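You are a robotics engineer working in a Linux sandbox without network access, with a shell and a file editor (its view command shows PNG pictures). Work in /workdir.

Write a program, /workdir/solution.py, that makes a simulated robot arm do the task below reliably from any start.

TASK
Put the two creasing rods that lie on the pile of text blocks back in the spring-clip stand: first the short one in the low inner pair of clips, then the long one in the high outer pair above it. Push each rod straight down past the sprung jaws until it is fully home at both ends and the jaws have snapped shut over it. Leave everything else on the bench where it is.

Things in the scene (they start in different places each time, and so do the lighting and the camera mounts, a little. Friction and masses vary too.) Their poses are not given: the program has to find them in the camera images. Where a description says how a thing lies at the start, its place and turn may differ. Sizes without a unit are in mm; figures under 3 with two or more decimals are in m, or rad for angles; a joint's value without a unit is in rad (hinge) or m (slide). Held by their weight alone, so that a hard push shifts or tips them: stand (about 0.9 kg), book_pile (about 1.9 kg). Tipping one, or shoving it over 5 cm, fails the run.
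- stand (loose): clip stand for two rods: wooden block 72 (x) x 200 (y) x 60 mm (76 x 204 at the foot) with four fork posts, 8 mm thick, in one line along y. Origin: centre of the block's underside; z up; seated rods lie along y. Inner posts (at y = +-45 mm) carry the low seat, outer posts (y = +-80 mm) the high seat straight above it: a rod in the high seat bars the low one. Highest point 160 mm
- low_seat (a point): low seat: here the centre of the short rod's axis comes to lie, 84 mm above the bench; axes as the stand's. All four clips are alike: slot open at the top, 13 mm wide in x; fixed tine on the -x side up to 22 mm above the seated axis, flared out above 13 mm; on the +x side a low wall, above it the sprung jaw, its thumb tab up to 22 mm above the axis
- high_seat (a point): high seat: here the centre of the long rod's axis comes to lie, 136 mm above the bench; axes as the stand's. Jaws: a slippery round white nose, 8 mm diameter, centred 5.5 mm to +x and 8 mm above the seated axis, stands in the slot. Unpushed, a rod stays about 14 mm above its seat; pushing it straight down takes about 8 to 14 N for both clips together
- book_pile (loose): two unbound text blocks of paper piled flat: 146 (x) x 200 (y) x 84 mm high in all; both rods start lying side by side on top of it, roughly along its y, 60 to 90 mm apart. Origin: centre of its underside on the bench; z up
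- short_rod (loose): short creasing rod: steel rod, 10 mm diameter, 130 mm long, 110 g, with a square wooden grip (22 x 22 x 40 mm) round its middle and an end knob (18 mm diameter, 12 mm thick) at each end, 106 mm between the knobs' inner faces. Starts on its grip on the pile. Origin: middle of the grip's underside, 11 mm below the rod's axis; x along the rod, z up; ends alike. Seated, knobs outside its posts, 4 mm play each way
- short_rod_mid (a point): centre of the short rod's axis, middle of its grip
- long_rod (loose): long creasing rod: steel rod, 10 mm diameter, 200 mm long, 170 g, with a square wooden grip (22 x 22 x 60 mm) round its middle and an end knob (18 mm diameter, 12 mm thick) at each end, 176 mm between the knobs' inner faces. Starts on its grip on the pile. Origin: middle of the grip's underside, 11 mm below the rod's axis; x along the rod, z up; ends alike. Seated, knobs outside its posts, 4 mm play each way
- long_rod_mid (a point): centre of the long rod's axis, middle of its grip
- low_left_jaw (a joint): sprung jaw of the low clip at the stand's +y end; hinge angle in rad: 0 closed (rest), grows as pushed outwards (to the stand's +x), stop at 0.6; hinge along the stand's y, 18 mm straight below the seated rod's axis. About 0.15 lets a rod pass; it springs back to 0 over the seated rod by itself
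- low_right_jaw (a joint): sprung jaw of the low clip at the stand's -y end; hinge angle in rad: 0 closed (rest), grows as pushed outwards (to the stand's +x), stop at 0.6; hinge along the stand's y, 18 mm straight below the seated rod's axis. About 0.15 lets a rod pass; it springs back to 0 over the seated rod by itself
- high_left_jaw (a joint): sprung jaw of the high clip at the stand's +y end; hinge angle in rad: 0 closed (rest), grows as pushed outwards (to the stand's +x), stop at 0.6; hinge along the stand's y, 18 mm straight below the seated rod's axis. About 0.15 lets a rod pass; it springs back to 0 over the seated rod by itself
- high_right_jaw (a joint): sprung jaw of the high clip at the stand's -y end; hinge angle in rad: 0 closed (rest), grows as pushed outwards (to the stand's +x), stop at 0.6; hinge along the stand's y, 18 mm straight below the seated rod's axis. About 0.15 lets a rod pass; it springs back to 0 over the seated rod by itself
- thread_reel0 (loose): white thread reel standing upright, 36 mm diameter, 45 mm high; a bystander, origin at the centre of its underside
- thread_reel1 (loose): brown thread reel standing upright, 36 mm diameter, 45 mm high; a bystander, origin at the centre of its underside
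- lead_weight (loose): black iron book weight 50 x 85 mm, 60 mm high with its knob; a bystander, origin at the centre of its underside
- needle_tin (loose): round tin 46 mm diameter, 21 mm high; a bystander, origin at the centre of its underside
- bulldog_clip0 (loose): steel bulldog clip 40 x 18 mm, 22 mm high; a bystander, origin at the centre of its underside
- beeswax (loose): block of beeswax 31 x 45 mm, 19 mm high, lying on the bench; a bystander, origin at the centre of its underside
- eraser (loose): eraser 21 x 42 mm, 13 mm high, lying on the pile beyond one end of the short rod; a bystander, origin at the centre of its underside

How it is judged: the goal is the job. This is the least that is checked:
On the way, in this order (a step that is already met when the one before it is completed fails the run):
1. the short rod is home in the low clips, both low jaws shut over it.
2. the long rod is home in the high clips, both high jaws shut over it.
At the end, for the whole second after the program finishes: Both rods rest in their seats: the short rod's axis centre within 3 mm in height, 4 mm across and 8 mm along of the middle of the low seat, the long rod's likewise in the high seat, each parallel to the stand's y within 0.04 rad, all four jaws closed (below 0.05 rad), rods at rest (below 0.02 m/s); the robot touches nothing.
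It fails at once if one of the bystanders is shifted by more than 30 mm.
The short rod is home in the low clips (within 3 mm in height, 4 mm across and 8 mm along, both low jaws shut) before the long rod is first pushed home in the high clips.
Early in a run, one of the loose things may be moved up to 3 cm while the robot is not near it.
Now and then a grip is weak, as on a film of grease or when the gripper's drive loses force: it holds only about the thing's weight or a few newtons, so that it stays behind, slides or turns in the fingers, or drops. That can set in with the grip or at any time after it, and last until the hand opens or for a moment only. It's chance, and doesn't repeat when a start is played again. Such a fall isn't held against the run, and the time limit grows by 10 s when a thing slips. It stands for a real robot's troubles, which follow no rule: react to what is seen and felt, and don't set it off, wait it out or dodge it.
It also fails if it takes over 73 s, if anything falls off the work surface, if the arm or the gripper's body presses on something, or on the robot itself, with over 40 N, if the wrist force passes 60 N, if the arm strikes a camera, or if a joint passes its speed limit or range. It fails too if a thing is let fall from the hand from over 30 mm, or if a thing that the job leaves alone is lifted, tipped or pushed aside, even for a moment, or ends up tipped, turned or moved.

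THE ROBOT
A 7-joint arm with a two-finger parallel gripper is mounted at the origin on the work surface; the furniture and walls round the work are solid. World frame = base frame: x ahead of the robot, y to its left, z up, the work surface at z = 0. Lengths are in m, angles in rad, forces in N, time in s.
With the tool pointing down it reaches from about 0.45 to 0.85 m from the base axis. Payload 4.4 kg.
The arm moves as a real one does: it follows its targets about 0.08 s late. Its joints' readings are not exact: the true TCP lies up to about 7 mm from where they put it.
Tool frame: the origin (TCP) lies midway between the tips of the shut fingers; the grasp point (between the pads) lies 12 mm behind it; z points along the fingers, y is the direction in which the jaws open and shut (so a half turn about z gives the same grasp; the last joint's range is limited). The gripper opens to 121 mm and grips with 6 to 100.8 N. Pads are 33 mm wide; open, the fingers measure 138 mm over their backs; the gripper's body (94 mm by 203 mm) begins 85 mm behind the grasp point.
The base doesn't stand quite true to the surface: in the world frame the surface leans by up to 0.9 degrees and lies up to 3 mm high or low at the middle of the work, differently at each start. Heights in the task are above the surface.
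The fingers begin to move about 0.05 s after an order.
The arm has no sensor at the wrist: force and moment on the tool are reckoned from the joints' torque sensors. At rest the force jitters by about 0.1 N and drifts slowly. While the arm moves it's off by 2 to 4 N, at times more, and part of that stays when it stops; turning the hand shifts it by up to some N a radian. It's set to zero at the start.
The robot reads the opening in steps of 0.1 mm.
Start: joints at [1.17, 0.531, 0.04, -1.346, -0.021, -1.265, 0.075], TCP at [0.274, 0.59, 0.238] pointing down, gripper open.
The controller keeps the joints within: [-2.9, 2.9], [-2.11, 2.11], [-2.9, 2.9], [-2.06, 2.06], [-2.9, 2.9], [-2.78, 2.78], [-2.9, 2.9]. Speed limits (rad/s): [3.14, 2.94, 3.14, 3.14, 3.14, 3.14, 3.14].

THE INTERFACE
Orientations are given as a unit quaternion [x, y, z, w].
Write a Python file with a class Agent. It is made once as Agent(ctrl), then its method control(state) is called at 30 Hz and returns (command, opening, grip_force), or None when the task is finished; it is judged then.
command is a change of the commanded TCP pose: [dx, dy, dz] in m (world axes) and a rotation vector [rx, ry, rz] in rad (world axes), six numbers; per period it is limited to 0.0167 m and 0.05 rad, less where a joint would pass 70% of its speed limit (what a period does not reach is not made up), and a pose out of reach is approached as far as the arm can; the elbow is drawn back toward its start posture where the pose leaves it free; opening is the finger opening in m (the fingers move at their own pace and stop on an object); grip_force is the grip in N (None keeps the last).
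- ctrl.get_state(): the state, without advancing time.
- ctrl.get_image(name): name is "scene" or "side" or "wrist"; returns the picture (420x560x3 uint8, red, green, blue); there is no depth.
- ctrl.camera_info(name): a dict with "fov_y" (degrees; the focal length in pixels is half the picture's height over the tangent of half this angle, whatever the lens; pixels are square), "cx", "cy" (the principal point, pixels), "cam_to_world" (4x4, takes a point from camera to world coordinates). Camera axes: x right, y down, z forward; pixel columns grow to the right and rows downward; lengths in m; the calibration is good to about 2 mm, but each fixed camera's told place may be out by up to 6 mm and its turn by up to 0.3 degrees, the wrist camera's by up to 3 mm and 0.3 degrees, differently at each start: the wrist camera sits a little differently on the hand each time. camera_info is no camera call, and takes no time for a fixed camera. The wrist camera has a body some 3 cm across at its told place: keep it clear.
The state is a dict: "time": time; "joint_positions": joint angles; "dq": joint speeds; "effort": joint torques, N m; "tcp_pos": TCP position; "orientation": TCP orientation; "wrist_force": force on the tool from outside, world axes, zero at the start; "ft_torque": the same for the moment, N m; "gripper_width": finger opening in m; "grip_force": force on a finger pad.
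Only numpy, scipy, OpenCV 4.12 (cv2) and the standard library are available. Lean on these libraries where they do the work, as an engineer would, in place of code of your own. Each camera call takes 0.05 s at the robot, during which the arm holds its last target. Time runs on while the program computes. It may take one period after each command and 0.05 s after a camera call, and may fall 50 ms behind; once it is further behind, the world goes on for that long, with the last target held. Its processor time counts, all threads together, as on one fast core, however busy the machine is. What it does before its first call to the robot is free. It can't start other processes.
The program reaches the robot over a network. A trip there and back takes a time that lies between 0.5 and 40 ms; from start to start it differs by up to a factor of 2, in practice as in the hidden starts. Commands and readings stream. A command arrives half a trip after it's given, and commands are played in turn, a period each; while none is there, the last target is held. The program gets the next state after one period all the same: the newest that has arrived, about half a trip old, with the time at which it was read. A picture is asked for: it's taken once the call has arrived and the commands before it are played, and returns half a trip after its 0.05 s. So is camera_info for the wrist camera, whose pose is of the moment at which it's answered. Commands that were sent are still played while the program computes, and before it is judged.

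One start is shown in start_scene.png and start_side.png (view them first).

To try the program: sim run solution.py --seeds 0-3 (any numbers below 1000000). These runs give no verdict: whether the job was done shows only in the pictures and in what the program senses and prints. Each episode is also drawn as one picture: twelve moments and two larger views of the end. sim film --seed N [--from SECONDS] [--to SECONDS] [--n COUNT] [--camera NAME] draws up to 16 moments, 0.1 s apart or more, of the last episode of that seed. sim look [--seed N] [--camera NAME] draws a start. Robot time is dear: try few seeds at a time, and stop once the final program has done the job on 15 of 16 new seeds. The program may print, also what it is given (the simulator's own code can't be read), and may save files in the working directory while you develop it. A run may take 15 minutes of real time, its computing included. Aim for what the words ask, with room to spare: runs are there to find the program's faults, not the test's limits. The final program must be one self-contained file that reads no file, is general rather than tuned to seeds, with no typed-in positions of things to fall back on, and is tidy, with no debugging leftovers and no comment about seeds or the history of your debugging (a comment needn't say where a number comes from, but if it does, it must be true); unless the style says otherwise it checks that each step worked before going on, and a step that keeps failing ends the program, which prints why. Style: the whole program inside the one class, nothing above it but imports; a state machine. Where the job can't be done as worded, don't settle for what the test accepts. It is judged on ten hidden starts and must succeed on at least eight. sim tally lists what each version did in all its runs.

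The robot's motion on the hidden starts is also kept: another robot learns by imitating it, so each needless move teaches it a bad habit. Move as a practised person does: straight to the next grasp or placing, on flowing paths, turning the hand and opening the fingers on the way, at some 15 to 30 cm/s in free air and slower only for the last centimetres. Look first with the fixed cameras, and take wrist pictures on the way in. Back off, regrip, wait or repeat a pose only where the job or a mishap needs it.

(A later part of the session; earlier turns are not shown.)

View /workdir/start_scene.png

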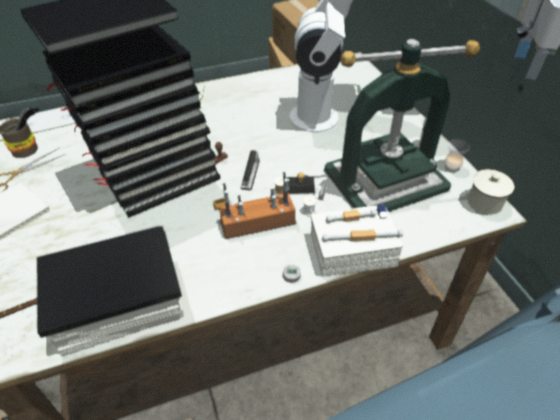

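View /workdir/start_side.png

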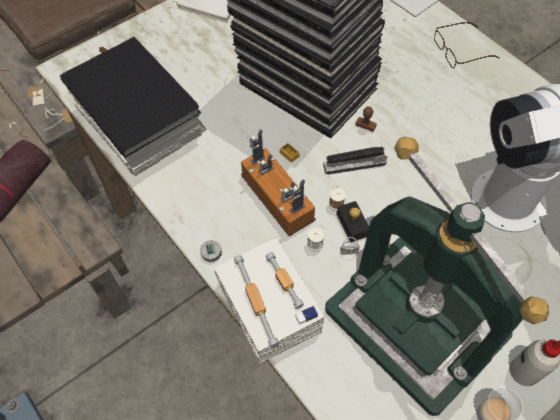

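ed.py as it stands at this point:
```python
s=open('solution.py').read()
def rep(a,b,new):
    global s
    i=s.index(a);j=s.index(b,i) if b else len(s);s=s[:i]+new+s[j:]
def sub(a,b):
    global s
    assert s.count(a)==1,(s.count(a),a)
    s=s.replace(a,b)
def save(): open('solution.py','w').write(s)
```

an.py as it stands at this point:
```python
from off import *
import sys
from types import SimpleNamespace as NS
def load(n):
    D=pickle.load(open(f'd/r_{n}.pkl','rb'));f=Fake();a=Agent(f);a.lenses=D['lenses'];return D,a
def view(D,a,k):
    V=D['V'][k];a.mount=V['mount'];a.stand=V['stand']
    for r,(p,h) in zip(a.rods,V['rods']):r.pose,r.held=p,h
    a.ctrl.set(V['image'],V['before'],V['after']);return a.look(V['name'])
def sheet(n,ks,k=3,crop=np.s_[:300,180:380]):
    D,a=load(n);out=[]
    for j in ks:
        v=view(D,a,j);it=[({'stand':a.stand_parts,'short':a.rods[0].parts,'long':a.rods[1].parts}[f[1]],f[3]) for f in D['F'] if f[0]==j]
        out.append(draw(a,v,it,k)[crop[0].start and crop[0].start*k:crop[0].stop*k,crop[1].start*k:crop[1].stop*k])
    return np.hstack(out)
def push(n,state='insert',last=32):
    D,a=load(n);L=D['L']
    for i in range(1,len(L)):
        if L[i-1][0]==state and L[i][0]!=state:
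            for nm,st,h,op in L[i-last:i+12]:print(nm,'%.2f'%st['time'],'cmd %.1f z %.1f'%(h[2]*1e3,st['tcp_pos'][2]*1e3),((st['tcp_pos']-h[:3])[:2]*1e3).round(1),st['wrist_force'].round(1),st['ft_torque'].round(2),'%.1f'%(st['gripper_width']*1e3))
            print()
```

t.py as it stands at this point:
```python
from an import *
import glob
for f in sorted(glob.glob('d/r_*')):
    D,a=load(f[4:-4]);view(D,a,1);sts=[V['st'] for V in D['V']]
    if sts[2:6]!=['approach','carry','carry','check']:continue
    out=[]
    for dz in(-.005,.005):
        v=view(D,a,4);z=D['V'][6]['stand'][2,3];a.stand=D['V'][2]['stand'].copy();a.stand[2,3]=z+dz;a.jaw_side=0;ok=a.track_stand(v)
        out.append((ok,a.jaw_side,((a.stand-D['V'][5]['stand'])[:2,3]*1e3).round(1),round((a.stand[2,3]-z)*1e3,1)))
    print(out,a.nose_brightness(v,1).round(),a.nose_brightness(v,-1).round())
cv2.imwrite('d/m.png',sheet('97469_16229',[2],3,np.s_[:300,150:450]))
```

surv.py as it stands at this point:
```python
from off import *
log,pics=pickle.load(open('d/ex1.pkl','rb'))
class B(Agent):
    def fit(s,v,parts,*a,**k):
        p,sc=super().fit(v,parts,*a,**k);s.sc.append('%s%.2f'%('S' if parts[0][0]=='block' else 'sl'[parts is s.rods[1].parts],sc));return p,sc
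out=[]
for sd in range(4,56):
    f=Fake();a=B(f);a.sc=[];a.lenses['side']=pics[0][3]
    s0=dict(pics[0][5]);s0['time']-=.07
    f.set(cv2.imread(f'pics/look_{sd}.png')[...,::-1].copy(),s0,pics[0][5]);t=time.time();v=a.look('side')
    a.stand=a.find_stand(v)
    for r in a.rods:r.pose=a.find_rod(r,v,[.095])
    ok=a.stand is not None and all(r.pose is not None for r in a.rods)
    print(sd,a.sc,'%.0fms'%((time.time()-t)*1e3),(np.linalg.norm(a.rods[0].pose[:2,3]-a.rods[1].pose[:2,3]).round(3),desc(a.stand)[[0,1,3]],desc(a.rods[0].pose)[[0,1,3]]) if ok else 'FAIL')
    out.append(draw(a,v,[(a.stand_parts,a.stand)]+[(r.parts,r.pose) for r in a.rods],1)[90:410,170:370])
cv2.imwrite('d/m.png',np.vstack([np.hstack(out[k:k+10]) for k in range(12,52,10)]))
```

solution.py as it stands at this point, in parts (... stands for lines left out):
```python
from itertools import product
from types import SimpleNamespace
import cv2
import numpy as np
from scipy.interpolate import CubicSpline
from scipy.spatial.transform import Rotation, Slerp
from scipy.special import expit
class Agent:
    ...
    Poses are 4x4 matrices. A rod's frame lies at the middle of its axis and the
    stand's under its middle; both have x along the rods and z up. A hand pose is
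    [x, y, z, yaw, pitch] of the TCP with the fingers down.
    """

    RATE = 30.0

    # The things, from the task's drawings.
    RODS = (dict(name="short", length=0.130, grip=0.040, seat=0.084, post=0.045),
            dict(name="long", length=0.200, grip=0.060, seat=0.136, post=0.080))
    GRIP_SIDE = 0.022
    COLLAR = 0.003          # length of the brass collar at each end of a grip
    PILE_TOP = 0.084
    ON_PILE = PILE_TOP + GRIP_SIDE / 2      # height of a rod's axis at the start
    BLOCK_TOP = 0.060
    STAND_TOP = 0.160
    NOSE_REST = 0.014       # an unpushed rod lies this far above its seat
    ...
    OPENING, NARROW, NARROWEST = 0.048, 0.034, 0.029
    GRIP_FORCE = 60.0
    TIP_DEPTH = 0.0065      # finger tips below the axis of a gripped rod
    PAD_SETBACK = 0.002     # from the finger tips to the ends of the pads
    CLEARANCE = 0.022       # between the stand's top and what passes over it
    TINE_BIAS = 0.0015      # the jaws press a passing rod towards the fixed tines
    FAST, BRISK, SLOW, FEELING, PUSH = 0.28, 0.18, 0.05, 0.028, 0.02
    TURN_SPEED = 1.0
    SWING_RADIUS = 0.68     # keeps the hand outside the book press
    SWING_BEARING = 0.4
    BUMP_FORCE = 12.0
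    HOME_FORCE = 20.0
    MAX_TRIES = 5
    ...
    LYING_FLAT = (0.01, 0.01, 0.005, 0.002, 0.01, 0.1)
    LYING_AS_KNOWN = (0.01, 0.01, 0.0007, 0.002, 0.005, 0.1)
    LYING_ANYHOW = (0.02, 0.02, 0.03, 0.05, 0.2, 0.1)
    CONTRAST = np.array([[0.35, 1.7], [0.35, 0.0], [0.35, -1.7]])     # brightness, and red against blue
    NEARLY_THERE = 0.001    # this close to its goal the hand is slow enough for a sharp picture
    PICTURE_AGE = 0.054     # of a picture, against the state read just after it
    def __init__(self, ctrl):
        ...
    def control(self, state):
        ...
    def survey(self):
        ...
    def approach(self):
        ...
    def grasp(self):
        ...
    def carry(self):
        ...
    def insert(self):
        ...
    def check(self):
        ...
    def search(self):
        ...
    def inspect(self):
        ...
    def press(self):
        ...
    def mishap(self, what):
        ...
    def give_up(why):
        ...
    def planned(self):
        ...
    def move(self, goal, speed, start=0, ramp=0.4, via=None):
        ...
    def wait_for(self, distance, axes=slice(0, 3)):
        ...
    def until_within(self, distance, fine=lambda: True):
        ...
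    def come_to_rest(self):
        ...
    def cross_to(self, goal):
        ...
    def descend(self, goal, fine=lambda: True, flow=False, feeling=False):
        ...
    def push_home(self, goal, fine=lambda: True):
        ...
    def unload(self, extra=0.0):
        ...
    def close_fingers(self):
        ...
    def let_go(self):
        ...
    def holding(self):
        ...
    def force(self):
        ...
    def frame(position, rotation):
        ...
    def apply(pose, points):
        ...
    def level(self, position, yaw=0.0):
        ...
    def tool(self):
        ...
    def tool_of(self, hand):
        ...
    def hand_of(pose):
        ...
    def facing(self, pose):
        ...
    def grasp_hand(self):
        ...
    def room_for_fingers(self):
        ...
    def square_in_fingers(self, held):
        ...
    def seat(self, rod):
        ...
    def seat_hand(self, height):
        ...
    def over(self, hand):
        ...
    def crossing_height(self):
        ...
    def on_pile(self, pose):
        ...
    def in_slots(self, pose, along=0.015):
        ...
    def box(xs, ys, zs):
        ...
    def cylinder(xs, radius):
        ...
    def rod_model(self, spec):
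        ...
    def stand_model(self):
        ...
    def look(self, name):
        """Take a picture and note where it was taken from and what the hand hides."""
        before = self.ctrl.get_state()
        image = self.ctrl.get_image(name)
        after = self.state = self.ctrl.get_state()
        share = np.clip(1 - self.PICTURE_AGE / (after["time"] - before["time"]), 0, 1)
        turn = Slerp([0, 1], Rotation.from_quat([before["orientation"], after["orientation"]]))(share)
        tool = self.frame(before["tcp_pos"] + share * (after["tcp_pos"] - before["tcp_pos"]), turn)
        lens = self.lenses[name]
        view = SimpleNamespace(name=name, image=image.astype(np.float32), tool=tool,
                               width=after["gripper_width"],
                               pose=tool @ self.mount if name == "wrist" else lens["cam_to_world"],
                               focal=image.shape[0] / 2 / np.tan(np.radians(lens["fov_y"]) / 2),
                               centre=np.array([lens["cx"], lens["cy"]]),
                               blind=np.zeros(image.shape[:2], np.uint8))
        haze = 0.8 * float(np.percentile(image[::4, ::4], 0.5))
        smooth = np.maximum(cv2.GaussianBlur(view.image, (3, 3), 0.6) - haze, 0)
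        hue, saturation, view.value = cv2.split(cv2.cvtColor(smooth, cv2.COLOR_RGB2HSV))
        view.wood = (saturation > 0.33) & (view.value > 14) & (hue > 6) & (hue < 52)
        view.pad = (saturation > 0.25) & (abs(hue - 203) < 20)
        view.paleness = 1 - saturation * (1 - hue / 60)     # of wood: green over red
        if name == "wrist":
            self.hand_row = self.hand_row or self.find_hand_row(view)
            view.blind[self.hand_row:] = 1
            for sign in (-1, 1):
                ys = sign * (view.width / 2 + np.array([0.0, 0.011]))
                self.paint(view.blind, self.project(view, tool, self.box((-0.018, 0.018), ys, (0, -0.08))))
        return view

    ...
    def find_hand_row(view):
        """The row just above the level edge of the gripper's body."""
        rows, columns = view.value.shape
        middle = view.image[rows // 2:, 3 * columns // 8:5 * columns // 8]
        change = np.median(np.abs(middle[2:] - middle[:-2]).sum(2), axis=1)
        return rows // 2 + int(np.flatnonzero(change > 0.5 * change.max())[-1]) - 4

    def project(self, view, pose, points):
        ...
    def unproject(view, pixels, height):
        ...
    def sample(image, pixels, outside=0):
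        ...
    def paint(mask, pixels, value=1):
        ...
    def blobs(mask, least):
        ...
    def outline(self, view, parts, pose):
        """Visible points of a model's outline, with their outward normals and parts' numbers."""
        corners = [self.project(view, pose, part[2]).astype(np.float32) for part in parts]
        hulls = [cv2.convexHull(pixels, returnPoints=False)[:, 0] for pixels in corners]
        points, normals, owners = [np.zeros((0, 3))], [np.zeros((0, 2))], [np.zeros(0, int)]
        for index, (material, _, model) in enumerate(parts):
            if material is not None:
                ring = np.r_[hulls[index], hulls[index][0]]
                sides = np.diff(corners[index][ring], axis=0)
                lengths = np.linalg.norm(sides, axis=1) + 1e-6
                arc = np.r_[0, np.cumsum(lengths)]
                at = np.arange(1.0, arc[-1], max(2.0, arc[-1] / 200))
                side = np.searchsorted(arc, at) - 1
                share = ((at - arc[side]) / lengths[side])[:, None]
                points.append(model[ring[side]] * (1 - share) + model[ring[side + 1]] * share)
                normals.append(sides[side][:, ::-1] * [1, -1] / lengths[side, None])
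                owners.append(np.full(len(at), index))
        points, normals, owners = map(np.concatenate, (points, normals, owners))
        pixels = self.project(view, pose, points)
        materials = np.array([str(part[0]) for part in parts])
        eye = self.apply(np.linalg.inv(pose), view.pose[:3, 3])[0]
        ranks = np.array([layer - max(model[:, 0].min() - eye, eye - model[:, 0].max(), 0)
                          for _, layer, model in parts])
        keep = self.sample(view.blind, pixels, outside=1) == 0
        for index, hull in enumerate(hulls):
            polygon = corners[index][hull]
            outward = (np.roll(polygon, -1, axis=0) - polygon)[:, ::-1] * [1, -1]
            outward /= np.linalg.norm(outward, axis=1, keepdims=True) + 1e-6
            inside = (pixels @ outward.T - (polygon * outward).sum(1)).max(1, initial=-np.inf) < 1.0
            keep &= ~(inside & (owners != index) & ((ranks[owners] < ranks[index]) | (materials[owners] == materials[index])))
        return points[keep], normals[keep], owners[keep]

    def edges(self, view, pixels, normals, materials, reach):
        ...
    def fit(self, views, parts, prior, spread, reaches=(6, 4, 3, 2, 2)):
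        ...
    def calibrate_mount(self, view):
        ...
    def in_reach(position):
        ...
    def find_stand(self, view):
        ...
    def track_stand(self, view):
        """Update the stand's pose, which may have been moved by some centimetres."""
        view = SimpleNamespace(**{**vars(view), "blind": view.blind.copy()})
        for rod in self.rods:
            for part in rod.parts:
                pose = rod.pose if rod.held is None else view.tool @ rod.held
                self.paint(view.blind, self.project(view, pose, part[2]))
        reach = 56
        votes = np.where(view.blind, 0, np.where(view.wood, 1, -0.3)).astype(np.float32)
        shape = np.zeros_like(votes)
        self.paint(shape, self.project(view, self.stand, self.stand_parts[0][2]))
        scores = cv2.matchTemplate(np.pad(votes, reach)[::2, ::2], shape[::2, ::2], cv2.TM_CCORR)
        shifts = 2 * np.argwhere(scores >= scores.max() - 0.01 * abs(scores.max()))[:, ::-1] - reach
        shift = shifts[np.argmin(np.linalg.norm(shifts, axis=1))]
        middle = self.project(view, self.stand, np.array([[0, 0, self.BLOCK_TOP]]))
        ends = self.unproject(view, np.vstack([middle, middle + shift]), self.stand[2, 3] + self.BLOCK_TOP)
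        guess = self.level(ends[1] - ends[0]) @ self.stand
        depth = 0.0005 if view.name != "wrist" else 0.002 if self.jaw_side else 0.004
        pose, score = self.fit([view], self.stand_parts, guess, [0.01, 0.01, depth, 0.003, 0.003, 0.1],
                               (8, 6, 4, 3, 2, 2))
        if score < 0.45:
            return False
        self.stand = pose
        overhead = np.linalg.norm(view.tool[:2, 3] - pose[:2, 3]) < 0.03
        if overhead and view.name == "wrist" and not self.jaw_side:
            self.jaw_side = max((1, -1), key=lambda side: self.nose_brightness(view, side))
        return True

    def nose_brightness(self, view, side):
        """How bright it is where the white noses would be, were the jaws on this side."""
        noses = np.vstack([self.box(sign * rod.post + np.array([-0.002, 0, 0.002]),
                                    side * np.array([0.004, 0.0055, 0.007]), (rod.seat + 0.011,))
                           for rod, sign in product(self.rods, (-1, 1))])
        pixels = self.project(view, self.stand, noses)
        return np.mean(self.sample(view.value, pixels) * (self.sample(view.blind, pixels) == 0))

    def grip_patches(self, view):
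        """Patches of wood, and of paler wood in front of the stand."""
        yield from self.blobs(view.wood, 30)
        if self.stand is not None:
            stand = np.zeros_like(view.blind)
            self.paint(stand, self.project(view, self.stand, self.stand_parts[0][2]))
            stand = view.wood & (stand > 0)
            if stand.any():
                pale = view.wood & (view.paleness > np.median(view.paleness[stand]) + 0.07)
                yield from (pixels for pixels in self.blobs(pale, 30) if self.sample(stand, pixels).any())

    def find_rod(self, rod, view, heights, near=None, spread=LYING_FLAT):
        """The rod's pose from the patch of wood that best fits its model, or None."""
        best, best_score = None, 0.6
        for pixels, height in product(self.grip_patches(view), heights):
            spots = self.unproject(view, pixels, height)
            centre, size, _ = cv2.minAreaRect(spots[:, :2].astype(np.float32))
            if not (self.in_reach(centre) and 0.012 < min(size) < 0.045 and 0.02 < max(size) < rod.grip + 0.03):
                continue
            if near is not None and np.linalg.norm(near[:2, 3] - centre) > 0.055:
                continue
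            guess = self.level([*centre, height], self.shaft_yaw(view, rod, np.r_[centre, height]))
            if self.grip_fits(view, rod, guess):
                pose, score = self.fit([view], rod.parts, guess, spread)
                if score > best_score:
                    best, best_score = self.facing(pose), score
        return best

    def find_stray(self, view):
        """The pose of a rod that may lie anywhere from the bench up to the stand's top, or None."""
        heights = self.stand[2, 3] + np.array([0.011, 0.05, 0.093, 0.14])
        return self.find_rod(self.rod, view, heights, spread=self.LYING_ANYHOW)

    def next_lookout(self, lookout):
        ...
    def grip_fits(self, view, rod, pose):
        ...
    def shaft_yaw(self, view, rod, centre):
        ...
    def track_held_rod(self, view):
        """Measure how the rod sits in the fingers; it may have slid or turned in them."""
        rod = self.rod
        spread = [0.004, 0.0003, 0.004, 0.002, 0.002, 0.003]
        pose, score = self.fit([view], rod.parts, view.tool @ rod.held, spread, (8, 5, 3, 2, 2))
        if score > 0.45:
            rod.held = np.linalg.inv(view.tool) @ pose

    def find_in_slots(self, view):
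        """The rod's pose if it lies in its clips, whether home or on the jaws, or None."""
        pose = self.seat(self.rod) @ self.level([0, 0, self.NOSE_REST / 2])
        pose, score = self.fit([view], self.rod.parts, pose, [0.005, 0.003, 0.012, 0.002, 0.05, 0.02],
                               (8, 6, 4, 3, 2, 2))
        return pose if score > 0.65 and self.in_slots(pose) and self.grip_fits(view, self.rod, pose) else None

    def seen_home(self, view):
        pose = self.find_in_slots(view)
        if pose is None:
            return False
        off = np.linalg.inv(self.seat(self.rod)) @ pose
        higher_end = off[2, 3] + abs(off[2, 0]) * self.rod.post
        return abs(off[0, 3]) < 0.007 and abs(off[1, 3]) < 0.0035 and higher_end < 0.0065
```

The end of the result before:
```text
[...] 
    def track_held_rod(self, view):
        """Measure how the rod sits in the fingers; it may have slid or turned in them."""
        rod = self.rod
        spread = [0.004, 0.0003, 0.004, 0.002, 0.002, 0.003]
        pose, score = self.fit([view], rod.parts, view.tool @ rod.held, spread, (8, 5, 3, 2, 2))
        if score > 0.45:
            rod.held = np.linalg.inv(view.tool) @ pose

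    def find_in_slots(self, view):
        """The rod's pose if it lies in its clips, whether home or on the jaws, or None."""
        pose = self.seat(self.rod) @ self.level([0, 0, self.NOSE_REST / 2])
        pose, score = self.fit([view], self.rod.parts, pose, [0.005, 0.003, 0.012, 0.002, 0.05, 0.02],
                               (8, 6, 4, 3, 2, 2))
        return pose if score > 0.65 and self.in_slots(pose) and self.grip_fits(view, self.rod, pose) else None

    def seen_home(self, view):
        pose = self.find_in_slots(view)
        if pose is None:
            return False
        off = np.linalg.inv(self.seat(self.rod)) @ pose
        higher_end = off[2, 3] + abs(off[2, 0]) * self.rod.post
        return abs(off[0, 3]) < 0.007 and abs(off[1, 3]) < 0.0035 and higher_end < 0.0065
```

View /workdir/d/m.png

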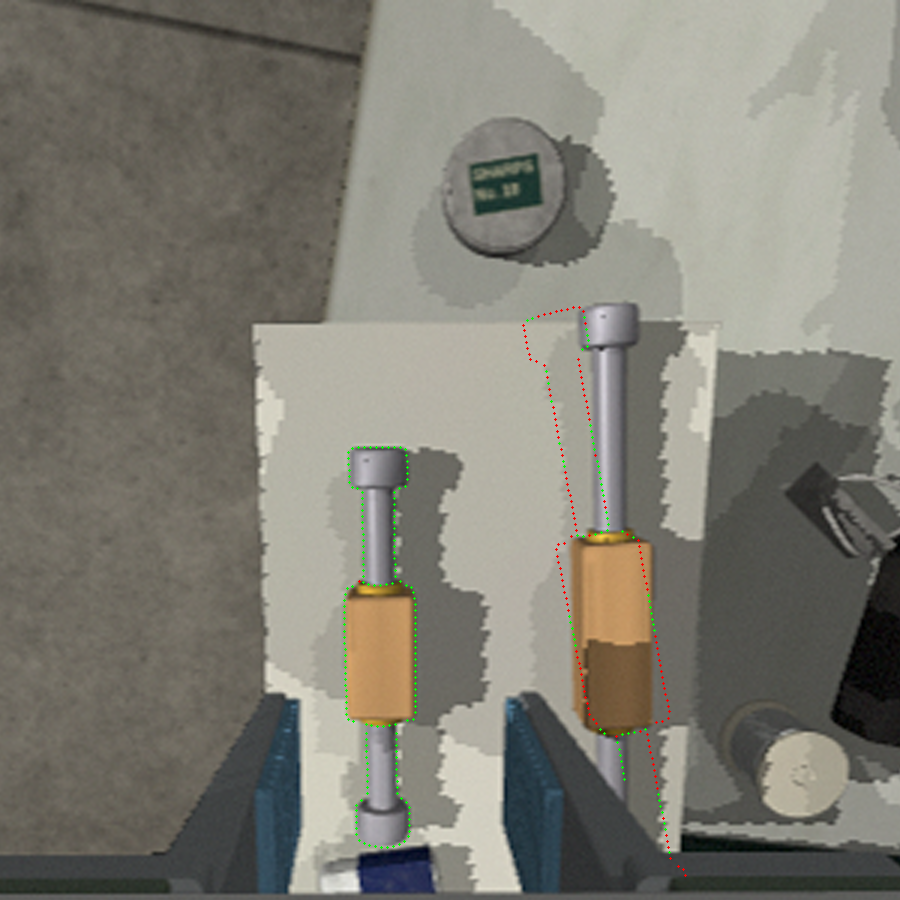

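```bash
cd /workdir; export OMP_NUM_THREADS=1; python3 - <<'E'
from ed import *
sub('''            centre, size, _ = cv2.minAreaRect(spots[:, :2].astype(np.float32))
''','''            centre, size, angle = cv2.minAreaRect(spots[:, :2].astype(np.float32))
''')
rep('            guess = self.level([*centre, height], self.shaft','    def find_stray','''            position = np.r_[centre, height]
            for yaw in (self.shaft_yaw(view, rod, position), np.radians(angle + 90 * (size[1] > size[0]))):
                guess = self.level(position, yaw)
                if self.grip_fits(view, rod, guess):
                    pose, score = self.fit([view], rod.parts, guess, spread)
                    if score > best_score:
                        best, best_score = self.facing(pose), score
                    if score > 0.85:
                        break
        return best

''')
sub('''            self.jaw_side = max((1, -1), key=lambda side: self.nose_brightness(view, side))
''','''            self.jaw_side = 1 if self.nose_contrast(view) > 0 else -1
''')
rep('    def nose_brightness','    def grip_patches','''    def nose_contrast(self, view):
        """How much whiter the slots are on the stand's +y side, as they are if the noses lie there."""
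        noses = np.vstack([self.box(sign * rod.post + np.array([-0.002, 0, 0.002]),
                                    (0.004, 0.0055, 0.007), (rod.seat + 0.011,))
                           for rod, sign in product(self.rods, (-1, 1))])
        pixels = self.project(view, self.stand, np.array([noses, noses * [1, -1, 1]]))
        whiteness = self.sample(view.image, pixels).min(2)
        return np.sum((whiteness[0] - whiteness[1]) * ~self.sample(view.blind, pixels, outside=1).any(0))

''')
sub("    # The things, from the task's drawings.","    # The things.")
sub('''            keep &= ~(inside & (owners != index) & ((ranks[owners] < ranks[index]) | (materials[owners] == materials[index])))
''','''            covered = (ranks[owners] < ranks[index]) | (materials[owners] == materials[index])
            keep &= ~(inside & covered & (owners != index))
''')
sub('''        haze = 0.8''','''        haze = 0.8''')
sub('''        hue, saturation, view.value =''','''        hue, saturation, value =''')
sub('(view.value > 14)','(value > 14)')
sub('view.value.shape','view.blind.shape')
sub('it may have slid or turned in them','it may have slid in them')
sub('''    def seen_home(self, view):
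''','''    def seen_home(self, view):
        """Whether the picture shows the rod in the middle of its seat, with both ends down."""
''')
save()
E
cat > t.py <<'E'
from an import *
import glob
for f in sorted(glob.glob('d/r_*')):
    D,a=load(f[4:-4]);view(D,a,1);sts=[V['st'] for V in D['V']]
    v=view(D,a,2);o=[desc(a.find_rod(r,v,[.095],near=r.pose)) is not None for r in a.rods]
    if sts[2:6]==['approach','carry','carry','check']:
        v=view(D,a,4);a.jaw_side=0;nc=a.nose_contrast
        a.nose_contrast=lambda v:(o.append(float(nc(v))),1)[1];a.track_stand(v)
    print(o,end=' ')
E
python3 t.py; python3 surv.py | grep -c FAIL;  awk 'length>120' solution.py; sed -n 305,620p solution.py
```

```text
[True, True, 1351.0] [True, True, 1133.0] [True, True, 668.0] [True, True, 628.0] [True, True, 979.0] [True, True, 1254.0] [True, True, 1117.0] [True, True, 1291.0] [True, True, 1481.0] [True, True, 1072.0] [True, True] [True, True, 1322.0] [True, True, 786.0] [True, True] [True, True, 1146.0] [True, True, 837.0] [True, True, 1005.0] [True, True, 1139.0] [True, True, 632.0] [True, True] 0
    def move(self, goal, speed, start=0, ramp=0.4, via=None):
        """Lay a smooth move to `goal` over those under way, `start` periods from now."""
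        origin = self.planned()
        knots = [origin, goal]
        if via is not None:
            knots.insert(1, np.r_[via, (origin[2:] + goal[2:]) / 2])
        chords = np.r_[0, np.cumsum(np.linalg.norm(np.diff(knots, axis=0)[:, :3], axis=1) + 1e-6)]
        path = CubicSpline(chords, knots)(np.linspace(0, chords[-1], 50))
        arc = np.r_[0, np.cumsum(np.linalg.norm(np.diff(path, axis=0)[:, :3], axis=1) + 1e-9)]
        cruise = max(arc[-1] / speed, np.abs(goal - origin)[3:].max() / self.TURN_SPEED)
        pace = np.convolve(np.ones(int(cruise * self.RATE) + 1), np.hanning(int(ramp * self.RATE) + 2)[1:-1])
        done = np.r_[0, np.cumsum(pace)] / pace.sum() * arc[-1]
        steps = np.diff([np.interp(done, arc, column) for column in path.T]).T
        end = start + len(steps)
        self.plan = np.pad(self.plan, ((0, max(0, end - len(self.plan))), (0, 0)))
        self.plan[start:end] += steps

    def wait_for(self, distance, axes=slice(0, 3)):
        """Periods until the planned motion has less than `distance` left along `axes`."""
        left = np.cumsum(self.plan[::-1, axes], axis=0)
        return int((np.linalg.norm(left, axis=1) > distance).sum())

    def until_within(self, distance, fine=lambda: True):
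        """Run the plan until `distance` is left. False as soon as `fine` fails."""
        while self.wait_for(distance):
            if not fine():
                return False
            yield
        return True

    def come_to_rest(self):
        yield from self.until_within(0.0)
        for _ in range(6):
            yield

    def cross_to(self, goal):
        """Rise to the goal's height and round the corner into the level move."""
        origin = self.planned()
        self.move(np.r_[origin[:2], goal[2], origin[3], goal[4] if origin[4] else 0.0], self.FAST)
        self.move(goal, self.FAST, start=self.wait_for(0.045, slice(2, 3)), ramp=0.5)

    def descend(self, goal, fine=lambda: True, flow=False, feeling=False):
        """Line up and go straight down to `goal`, slowly at the end, or all the way if
        `feeling`. With `flow`, return just before the end for the next move to follow on.
        False on a bump."""
        height = self.planned()[2]
        self.move(np.r_[goal[:2], height, goal[3:]], self.BRISK, ramp=0.3)
        start = self.wait_for(0.008, slice(0, 2))
        if height > goal[2] + 0.02 and not feeling:
            self.move(goal + [0, 0, 0.012, 0, 0], self.BRISK, start=start)
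            start = self.wait_for(0.009)
        self.move(goal, self.FEELING if feeling else self.SLOW, start=start, ramp=0.2)
        rest = self.force()
        if (yield from self.until_within(0.0015 if flow else 0.0,
                                         lambda: fine() and self.force() - rest < self.BUMP_FORCE)):
            return True
        self.unload()
        return False

    def push_home(self, goal, fine=lambda: True):
        """Push down until the force is well past the jaws', and note whether that
        happened at the height of `goal`."""
        rest = self.force()
        self.move(goal - [0, 0, 0.008, 0, 0], self.PUSH, ramp=0.15)
        yield from self.until_within(0.0, lambda: fine() and self.force() - rest < self.HOME_FORCE)
        self.rod.felt_home = (self.force() - rest >= self.HOME_FORCE
                              and abs(self.state["tcp_pos"][2] - goal[2]) < 0.0055)
        self.unload()

    def unload(self, extra=0.0):
        """Drop the plan and take the target back up to where the hand really is."""
        rise = max(0.0, self.state["tcp_pos"][2] - self.hand[2]) + extra
        self.plan = np.outer([0.4, 0.3, 0.2, 0.1], [0, 0, rise, 0, 0])

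    def close_fingers(self):
        self.opening = 0.0
        widths = []
        while len(widths) < 7 or (np.ptp(widths[-3:]) > 0.0003 and len(widths) < self.RATE):
            widths.append(self.state["gripper_width"])
            yield

    def let_go(self):
        """Open the fingers and wait until a rod that was between them is free."""
        self.opening = self.gap
        self.rod.held = None
        for _ in range(int(self.RATE)):
            if self.state["gripper_width"] > self.NARROWEST - 0.001:
                break
            yield

    def holding(self):
        return abs(self.state["gripper_width"] - self.GRIP_SIDE) < 0.004

    def force(self):
        return self.state["wrist_force"][2]

    # ------------------------------------------------------------------- poses

    @staticmethod
    def frame(position, rotation):
        pose = np.eye(4)
        pose[:3, :3], pose[:3, 3] = rotation.as_matrix(), position
        return pose

    @staticmethod
    def apply(pose, points):
        return points @ pose[:3, :3].T + pose[:3, 3]

    def level(self, position, yaw=0.0):
        return self.frame(position, Rotation.from_euler("z", yaw))

    def tool(self):
        return self.frame(self.state["tcp_pos"], Rotation.from_quat(self.state["orientation"]))

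    def tool_of(self, hand):
        return self.frame(hand[:3], Rotation.from_euler("ZYX", [hand[3], hand[4], np.pi]))

    @staticmethod
    def hand_of(pose):
        """The hand pose with the same place and x axis, its yaw within the last joint's range."""
        yaw = (np.arctan2(pose[1, 0], pose[0, 0]) + 1.4 * np.pi) % (2 * np.pi) - 1.4 * np.pi
        return np.r_[pose[:3, 3], yaw, -np.arcsin(pose[2, 0])]

    def facing(self, pose):
        """Of a thing's two like ends, put x on the one that suits the arm's last joint."""
        easiest = np.arctan2(pose[1, 3], pose[0, 3]) - 1.0
        suits = pose[:2, 0] @ [np.cos(easiest), np.sin(easiest)] > 0
        return pose if suits else pose @ self.level([0, 0, 0], np.pi)

    def grasp_hand(self):
        """The hand pose for gripping the rod, tilted only if the rod clearly slants."""
        hand = self.hand_of(self.rod.pose)
        hand[4] = np.clip(hand[4], -0.6, 0.6) if abs(hand[4]) > 0.12 else 0.0
        hand[:3] += self.TIP_DEPTH * self.tool_of(hand)[:3, 2]
        return hand

    def room_for_fingers(self):
        """The opening that keeps the fingers clear of the other rod, and of whatever a
        fallen one lies beside."""
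        other = next(rod for rod in self.rods if rod is not self.rod)
        along, across, above = np.abs(self.apply(np.linalg.inv(other.pose), self.rod.pose[:3, 3]))
        widest = self.OPENING if self.on_pile(self.rod.pose) else self.NARROW if self.rod.tries < 2 else self.NARROWEST
        beside = along < other.length / 2 + 0.02 and above < self.GRIP_SIDE
        return np.clip(across - 0.009, self.NARROWEST, widest) if beside else widest

    def square_in_fingers(self, held):
        """The flat pads centre and align the grip; its place along them stays."""
        return self.frame(held[:3, 3] * [1, 0, 1], Rotation.from_euler("YX", [-np.arcsin(held[2, 0]), np.pi]))

    def seat(self, rod):
        return self.stand @ self.level([0, 0, rod.seat])

    def seat_hand(self, height):
        """The hand pose that holds the rod `height` above its seat."""
        target = self.seat(self.rod) @ self.level([0, -self.jaw_side * self.TINE_BIAS, height])
        hand = self.hand_of(target @ np.linalg.inv(self.rod.held))
        hand[:3] = target[:3, 3] - self.tool_of(hand)[:3, :3] @ self.rod.held[:3, 3]
        return hand

    def over(self, hand):
        """The same hand pose at the height for crossing the stand."""
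        return np.r_[hand[:2], self.stand[2, 3] + self.STAND_TOP + self.CLEARANCE, hand[3:]]

    def crossing_height(self):
        """How far above its seat a held rod crosses the stand."""
        return self.STAND_TOP + self.CLEARANCE + self.TIP_DEPTH - self.rod.seat

    def on_pile(self, pose):
        """Whether a rod lies flat at the pile's height, and not on the stand."""
        return (abs(pose[2, 3] - (self.lying_height or self.ON_PILE)) < 0.008 and abs(pose[2, 0]) < 0.1
                and np.linalg.norm(pose[:2, 3] - self.stand[:2, 3]) > 0.1)

    def in_slots(self, pose, along=0.015):
        """Whether the rod lies in the slots of its clips, within `along` of their middle."""
        off = np.linalg.inv(self.seat(self.rod)) @ pose
        return (abs(off[0, 3]) < along and abs(off[1, 3]) < 0.005 and abs(off[1, 0]) < 0.06
                and -0.01 < off[2, 3] < self.NOSE_REST + 0.012)

    # ------------------------------------------------------------------ models
    # A model is a list of convex parts: (material, layer, corner points).
    # A part hides those of lower layers, and those of its own that lie behind it along x.

    @staticmethod
    def box(xs, ys, zs):
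        return np.array(list(product(xs, ys, zs)), float)

    @staticmethod
    def cylinder(xs, radius):
        turn = np.linspace(0, 2 * np.pi, 24, endpoint=False)
        return np.array([(x, radius * np.cos(a), radius * np.sin(a)) for x in xs for a in turn])

    def rod_model(self, spec):
        end, grip, side = spec["length"] / 2, spec["grip"] / 2, self.GRIP_SIDE / 2
        round_off = 0.001
        sizes = np.array([grip, side, side]) - round_off * (1 - np.eye(3))
        parts = [("grip", 0, np.vstack([self.box(*np.outer(size, (-1, 1))) for size in sizes]))]
        for sign in (-1, 1):
            knob = np.array([end - 0.012, end])
            parts += [("grip", 0, self.cylinder(sign * np.array([grip, grip + self.COLLAR]), 0.007)),
                      ("steel", 0, self.cylinder(sign * np.array([grip + self.COLLAR, knob[0]]), 0.005)),
                      ("steel", 0, np.vstack([self.cylinder(sign * knob, 0.009 - round_off),
                                              self.cylinder(sign * (knob + [round_off, -round_off]), 0.009)]))]
        return parts

    def stand_model(self):
        top = self.BLOCK_TOP
        parts = [("block", 0, np.vstack([self.box((-0.102, 0.102), (-0.038, 0.038), (0.0, 0.004)),
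                                         self.box((-0.0995, 0.0995), (-0.033, 0.033), (top - 0.001,)),
                                         self.box((-0.097, 0.097), (-0.0355, 0.0355), (top - 0.001,))]))]
        for x, y in product((-0.062, 0.062), (-0.029, 0.029)):
            parts.append(("steel", 1, self.cylinder((top + 0.001,), 0.004)[:, ::-1] + [x, y, 0]))
        for spec, sign in product(self.RODS, (-1, 1)):
            xs = sign * spec["post"] + np.array([-0.005, 0.005])
            parts.append((None, 2, self.box(xs, (-0.014, 0.014), (top, spec["seat"]))))
            parts.append((None, 2, self.box(xs, (-0.021, 0.021), (spec["seat"], spec["seat"] + 0.023))))
        return parts

    # ------------------------------------------------------------------ vision

    def look(self, name):
        """Take a picture and note where it was taken from and what the hand hides."""
        before = self.ctrl.get_state()
        image = self.ctrl.get_image(name)
        after = self.state = self.ctrl.get_state()
        share = np.clip(1 - self.PICTURE_AGE / (after["time"] - before["time"]), 0, 1)
        turn = Slerp([0, 1], Rotation.from_quat([before["orientation"], after["orientation"]]))(share)
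        tool = self.frame(before["tcp_pos"] + share * (after["tcp_pos"] - before["tcp_pos"]), turn)
        lens = self.lenses[name]
        view = SimpleNamespace(name=name, image=image.astype(np.float32), tool=tool,
                               width=after["gripper_width"],
                               pose=tool @ self.mount if name == "wrist" else lens["cam_to_world"],
                               focal=image.shape[0] / 2 / np.tan(np.radians(lens["fov_y"]) / 2),
                               centre=np.array([lens["cx"], lens["cy"]]),
                               blind=np.zeros(image.shape[:2], np.uint8))
        haze = 0.8 * float(np.percentile(image[::4, ::4], 0.5))
        smooth = np.maximum(cv2.GaussianBlur(view.image, (3, 3), 0.6) - haze, 0)
        hue, saturation, value = cv2.split(cv2.cvtColor(smooth, cv2.COLOR_RGB2HSV))
        view.wood = (saturation > 0.33) & (value > 14) & (hue > 6) & (hue < 52)
        view.pad = (saturation > 0.25) & (abs(hue - 203) < 20)
        view.paleness = 1 - saturation * (1 - hue / 60)     # of wood: green over red
        if name == "wrist":
            self.hand_row = self.hand_row or self.find_hand_row(view)
            view.blind[self.hand_row:] = 1
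            for sign in (-1, 1):
                ys = sign * (view.width / 2 + np.array([0.0, 0.011]))
                self.paint(view.blind, self.project(view, tool, self.box((-0.018, 0.018), ys, (0, -0.08))))
        return view

    @staticmethod
    def find_hand_row(view):
        """The row just above the level edge of the gripper's body."""
        rows, columns = view.blind.shape
        middle = view.image[rows // 2:, 3 * columns // 8:5 * columns // 8]
        change = np.median(np.abs(middle[2:] - middle[:-2]).sum(2), axis=1)
        return rows // 2 + int(np.flatnonzero(change > 0.5 * change.max())[-1]) - 4

    def project(self, view, pose, points):
        local = self.apply(np.linalg.inv(view.pose) @ pose, points)
        return local[..., :2] / np.maximum(local[..., 2:], 0.02) * view.focal + view.centre

    @staticmethod
    def unproject(view, pixels, height):
        rays = np.c_[(pixels - view.centre) / view.focal, np.ones(len(pixels))] @ view.pose[:3, :3].T
        return view.pose[:3, 3] + rays * (height - view.pose[2, 3]) / np.minimum(rays[:, 2:], -1e-3)

    @staticmethod
    def sample(image, pixels, outside=0):
        """The nearest pixels' values."""
        u, v = np.rint(np.moveaxis(pixels, -1, 0)).astype(int)
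        inside = (u >= 0) & (u < image.shape[1]) & (v >= 0) & (v < image.shape[0])
        values = image[v * inside, u * inside]
        values[~inside] = outside
        return values

    @staticmethod
    def paint(mask, pixels, value=1):
        hull = cv2.convexHull(np.rint(pixels).astype(np.int32))
        cv2.fillConvexPoly(mask, hull, value)
        cv2.polylines(mask, [hull], True, value, 3)

    @staticmethod
    def blobs(mask, least):
        """The pixels of each patch in the mask that has at least `least` of them."""
        mask = cv2.morphologyEx(mask.view(np.uint8), cv2.MORPH_OPEN, np.ones((3, 3), np.uint8))
        count, labels, stats, _ = cv2.connectedComponentsWithStats(mask)
        for label in range(1, count):
            u, v, width, height, area = stats[label]
            if area >= least:
                yield np.argwhere(labels[v:v + height, u:u + width] == label)[:, ::-1] + [u, v]

    def outline(self, view, parts, pose):
        """Visible points of a model's outline, with their outward normals and parts' numbers."""
        corners = [self.project(view, pose, part[2]).astype(np.float32) for part in parts]
        hulls = [cv2.convexHull(pixels, returnPoints=False)[:, 0] for pixels in corners]
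        points, normals, owners = [np.zeros((0, 3))], [np.zeros((0, 2))], [np.zeros(0, int)]
        for index, (material, _, model) in enumerate(parts):
            if material is not None:
                ring = np.r_[hulls[index], hulls[index][0]]
                sides = np.diff(corners[index][ring], axis=0)
                lengths = np.linalg.norm(sides, axis=1) + 1e-6
                arc = np.r_[0, np.cumsum(lengths)]
                at = np.arange(1.0, arc[-1], max(2.0, arc[-1] / 200))
                side = np.searchsorted(arc, at) - 1
                share = ((at - arc[side]) / lengths[side])[:, None]
                points.append(model[ring[side]] * (1 - share) + model[ring[side + 1]] * share)
                normals.append(sides[side][:, ::-1] * [1, -1] / lengths[side, None])
                owners.append(np.full(len(at), index))
        points, normals, owners = map(np.concatenate, (points, normals, owners))
        pixels = self.project(view, pose, points)
        materials = np.array([str(part[0]) for part in parts])
        eye = self.apply(np.linalg.inv(pose), view.pose[:3, 3])[0]
        ranks = np.array([layer - max(model[:, 0].min() - eye, eye - model[:, 0].max(), 0)
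                          for _, layer, model in parts])
        keep = self.sample(view.blind, pixels, outside=1) == 0
        for index, hull in enumerate(hulls):
            polygon = corners[index][hull]
```

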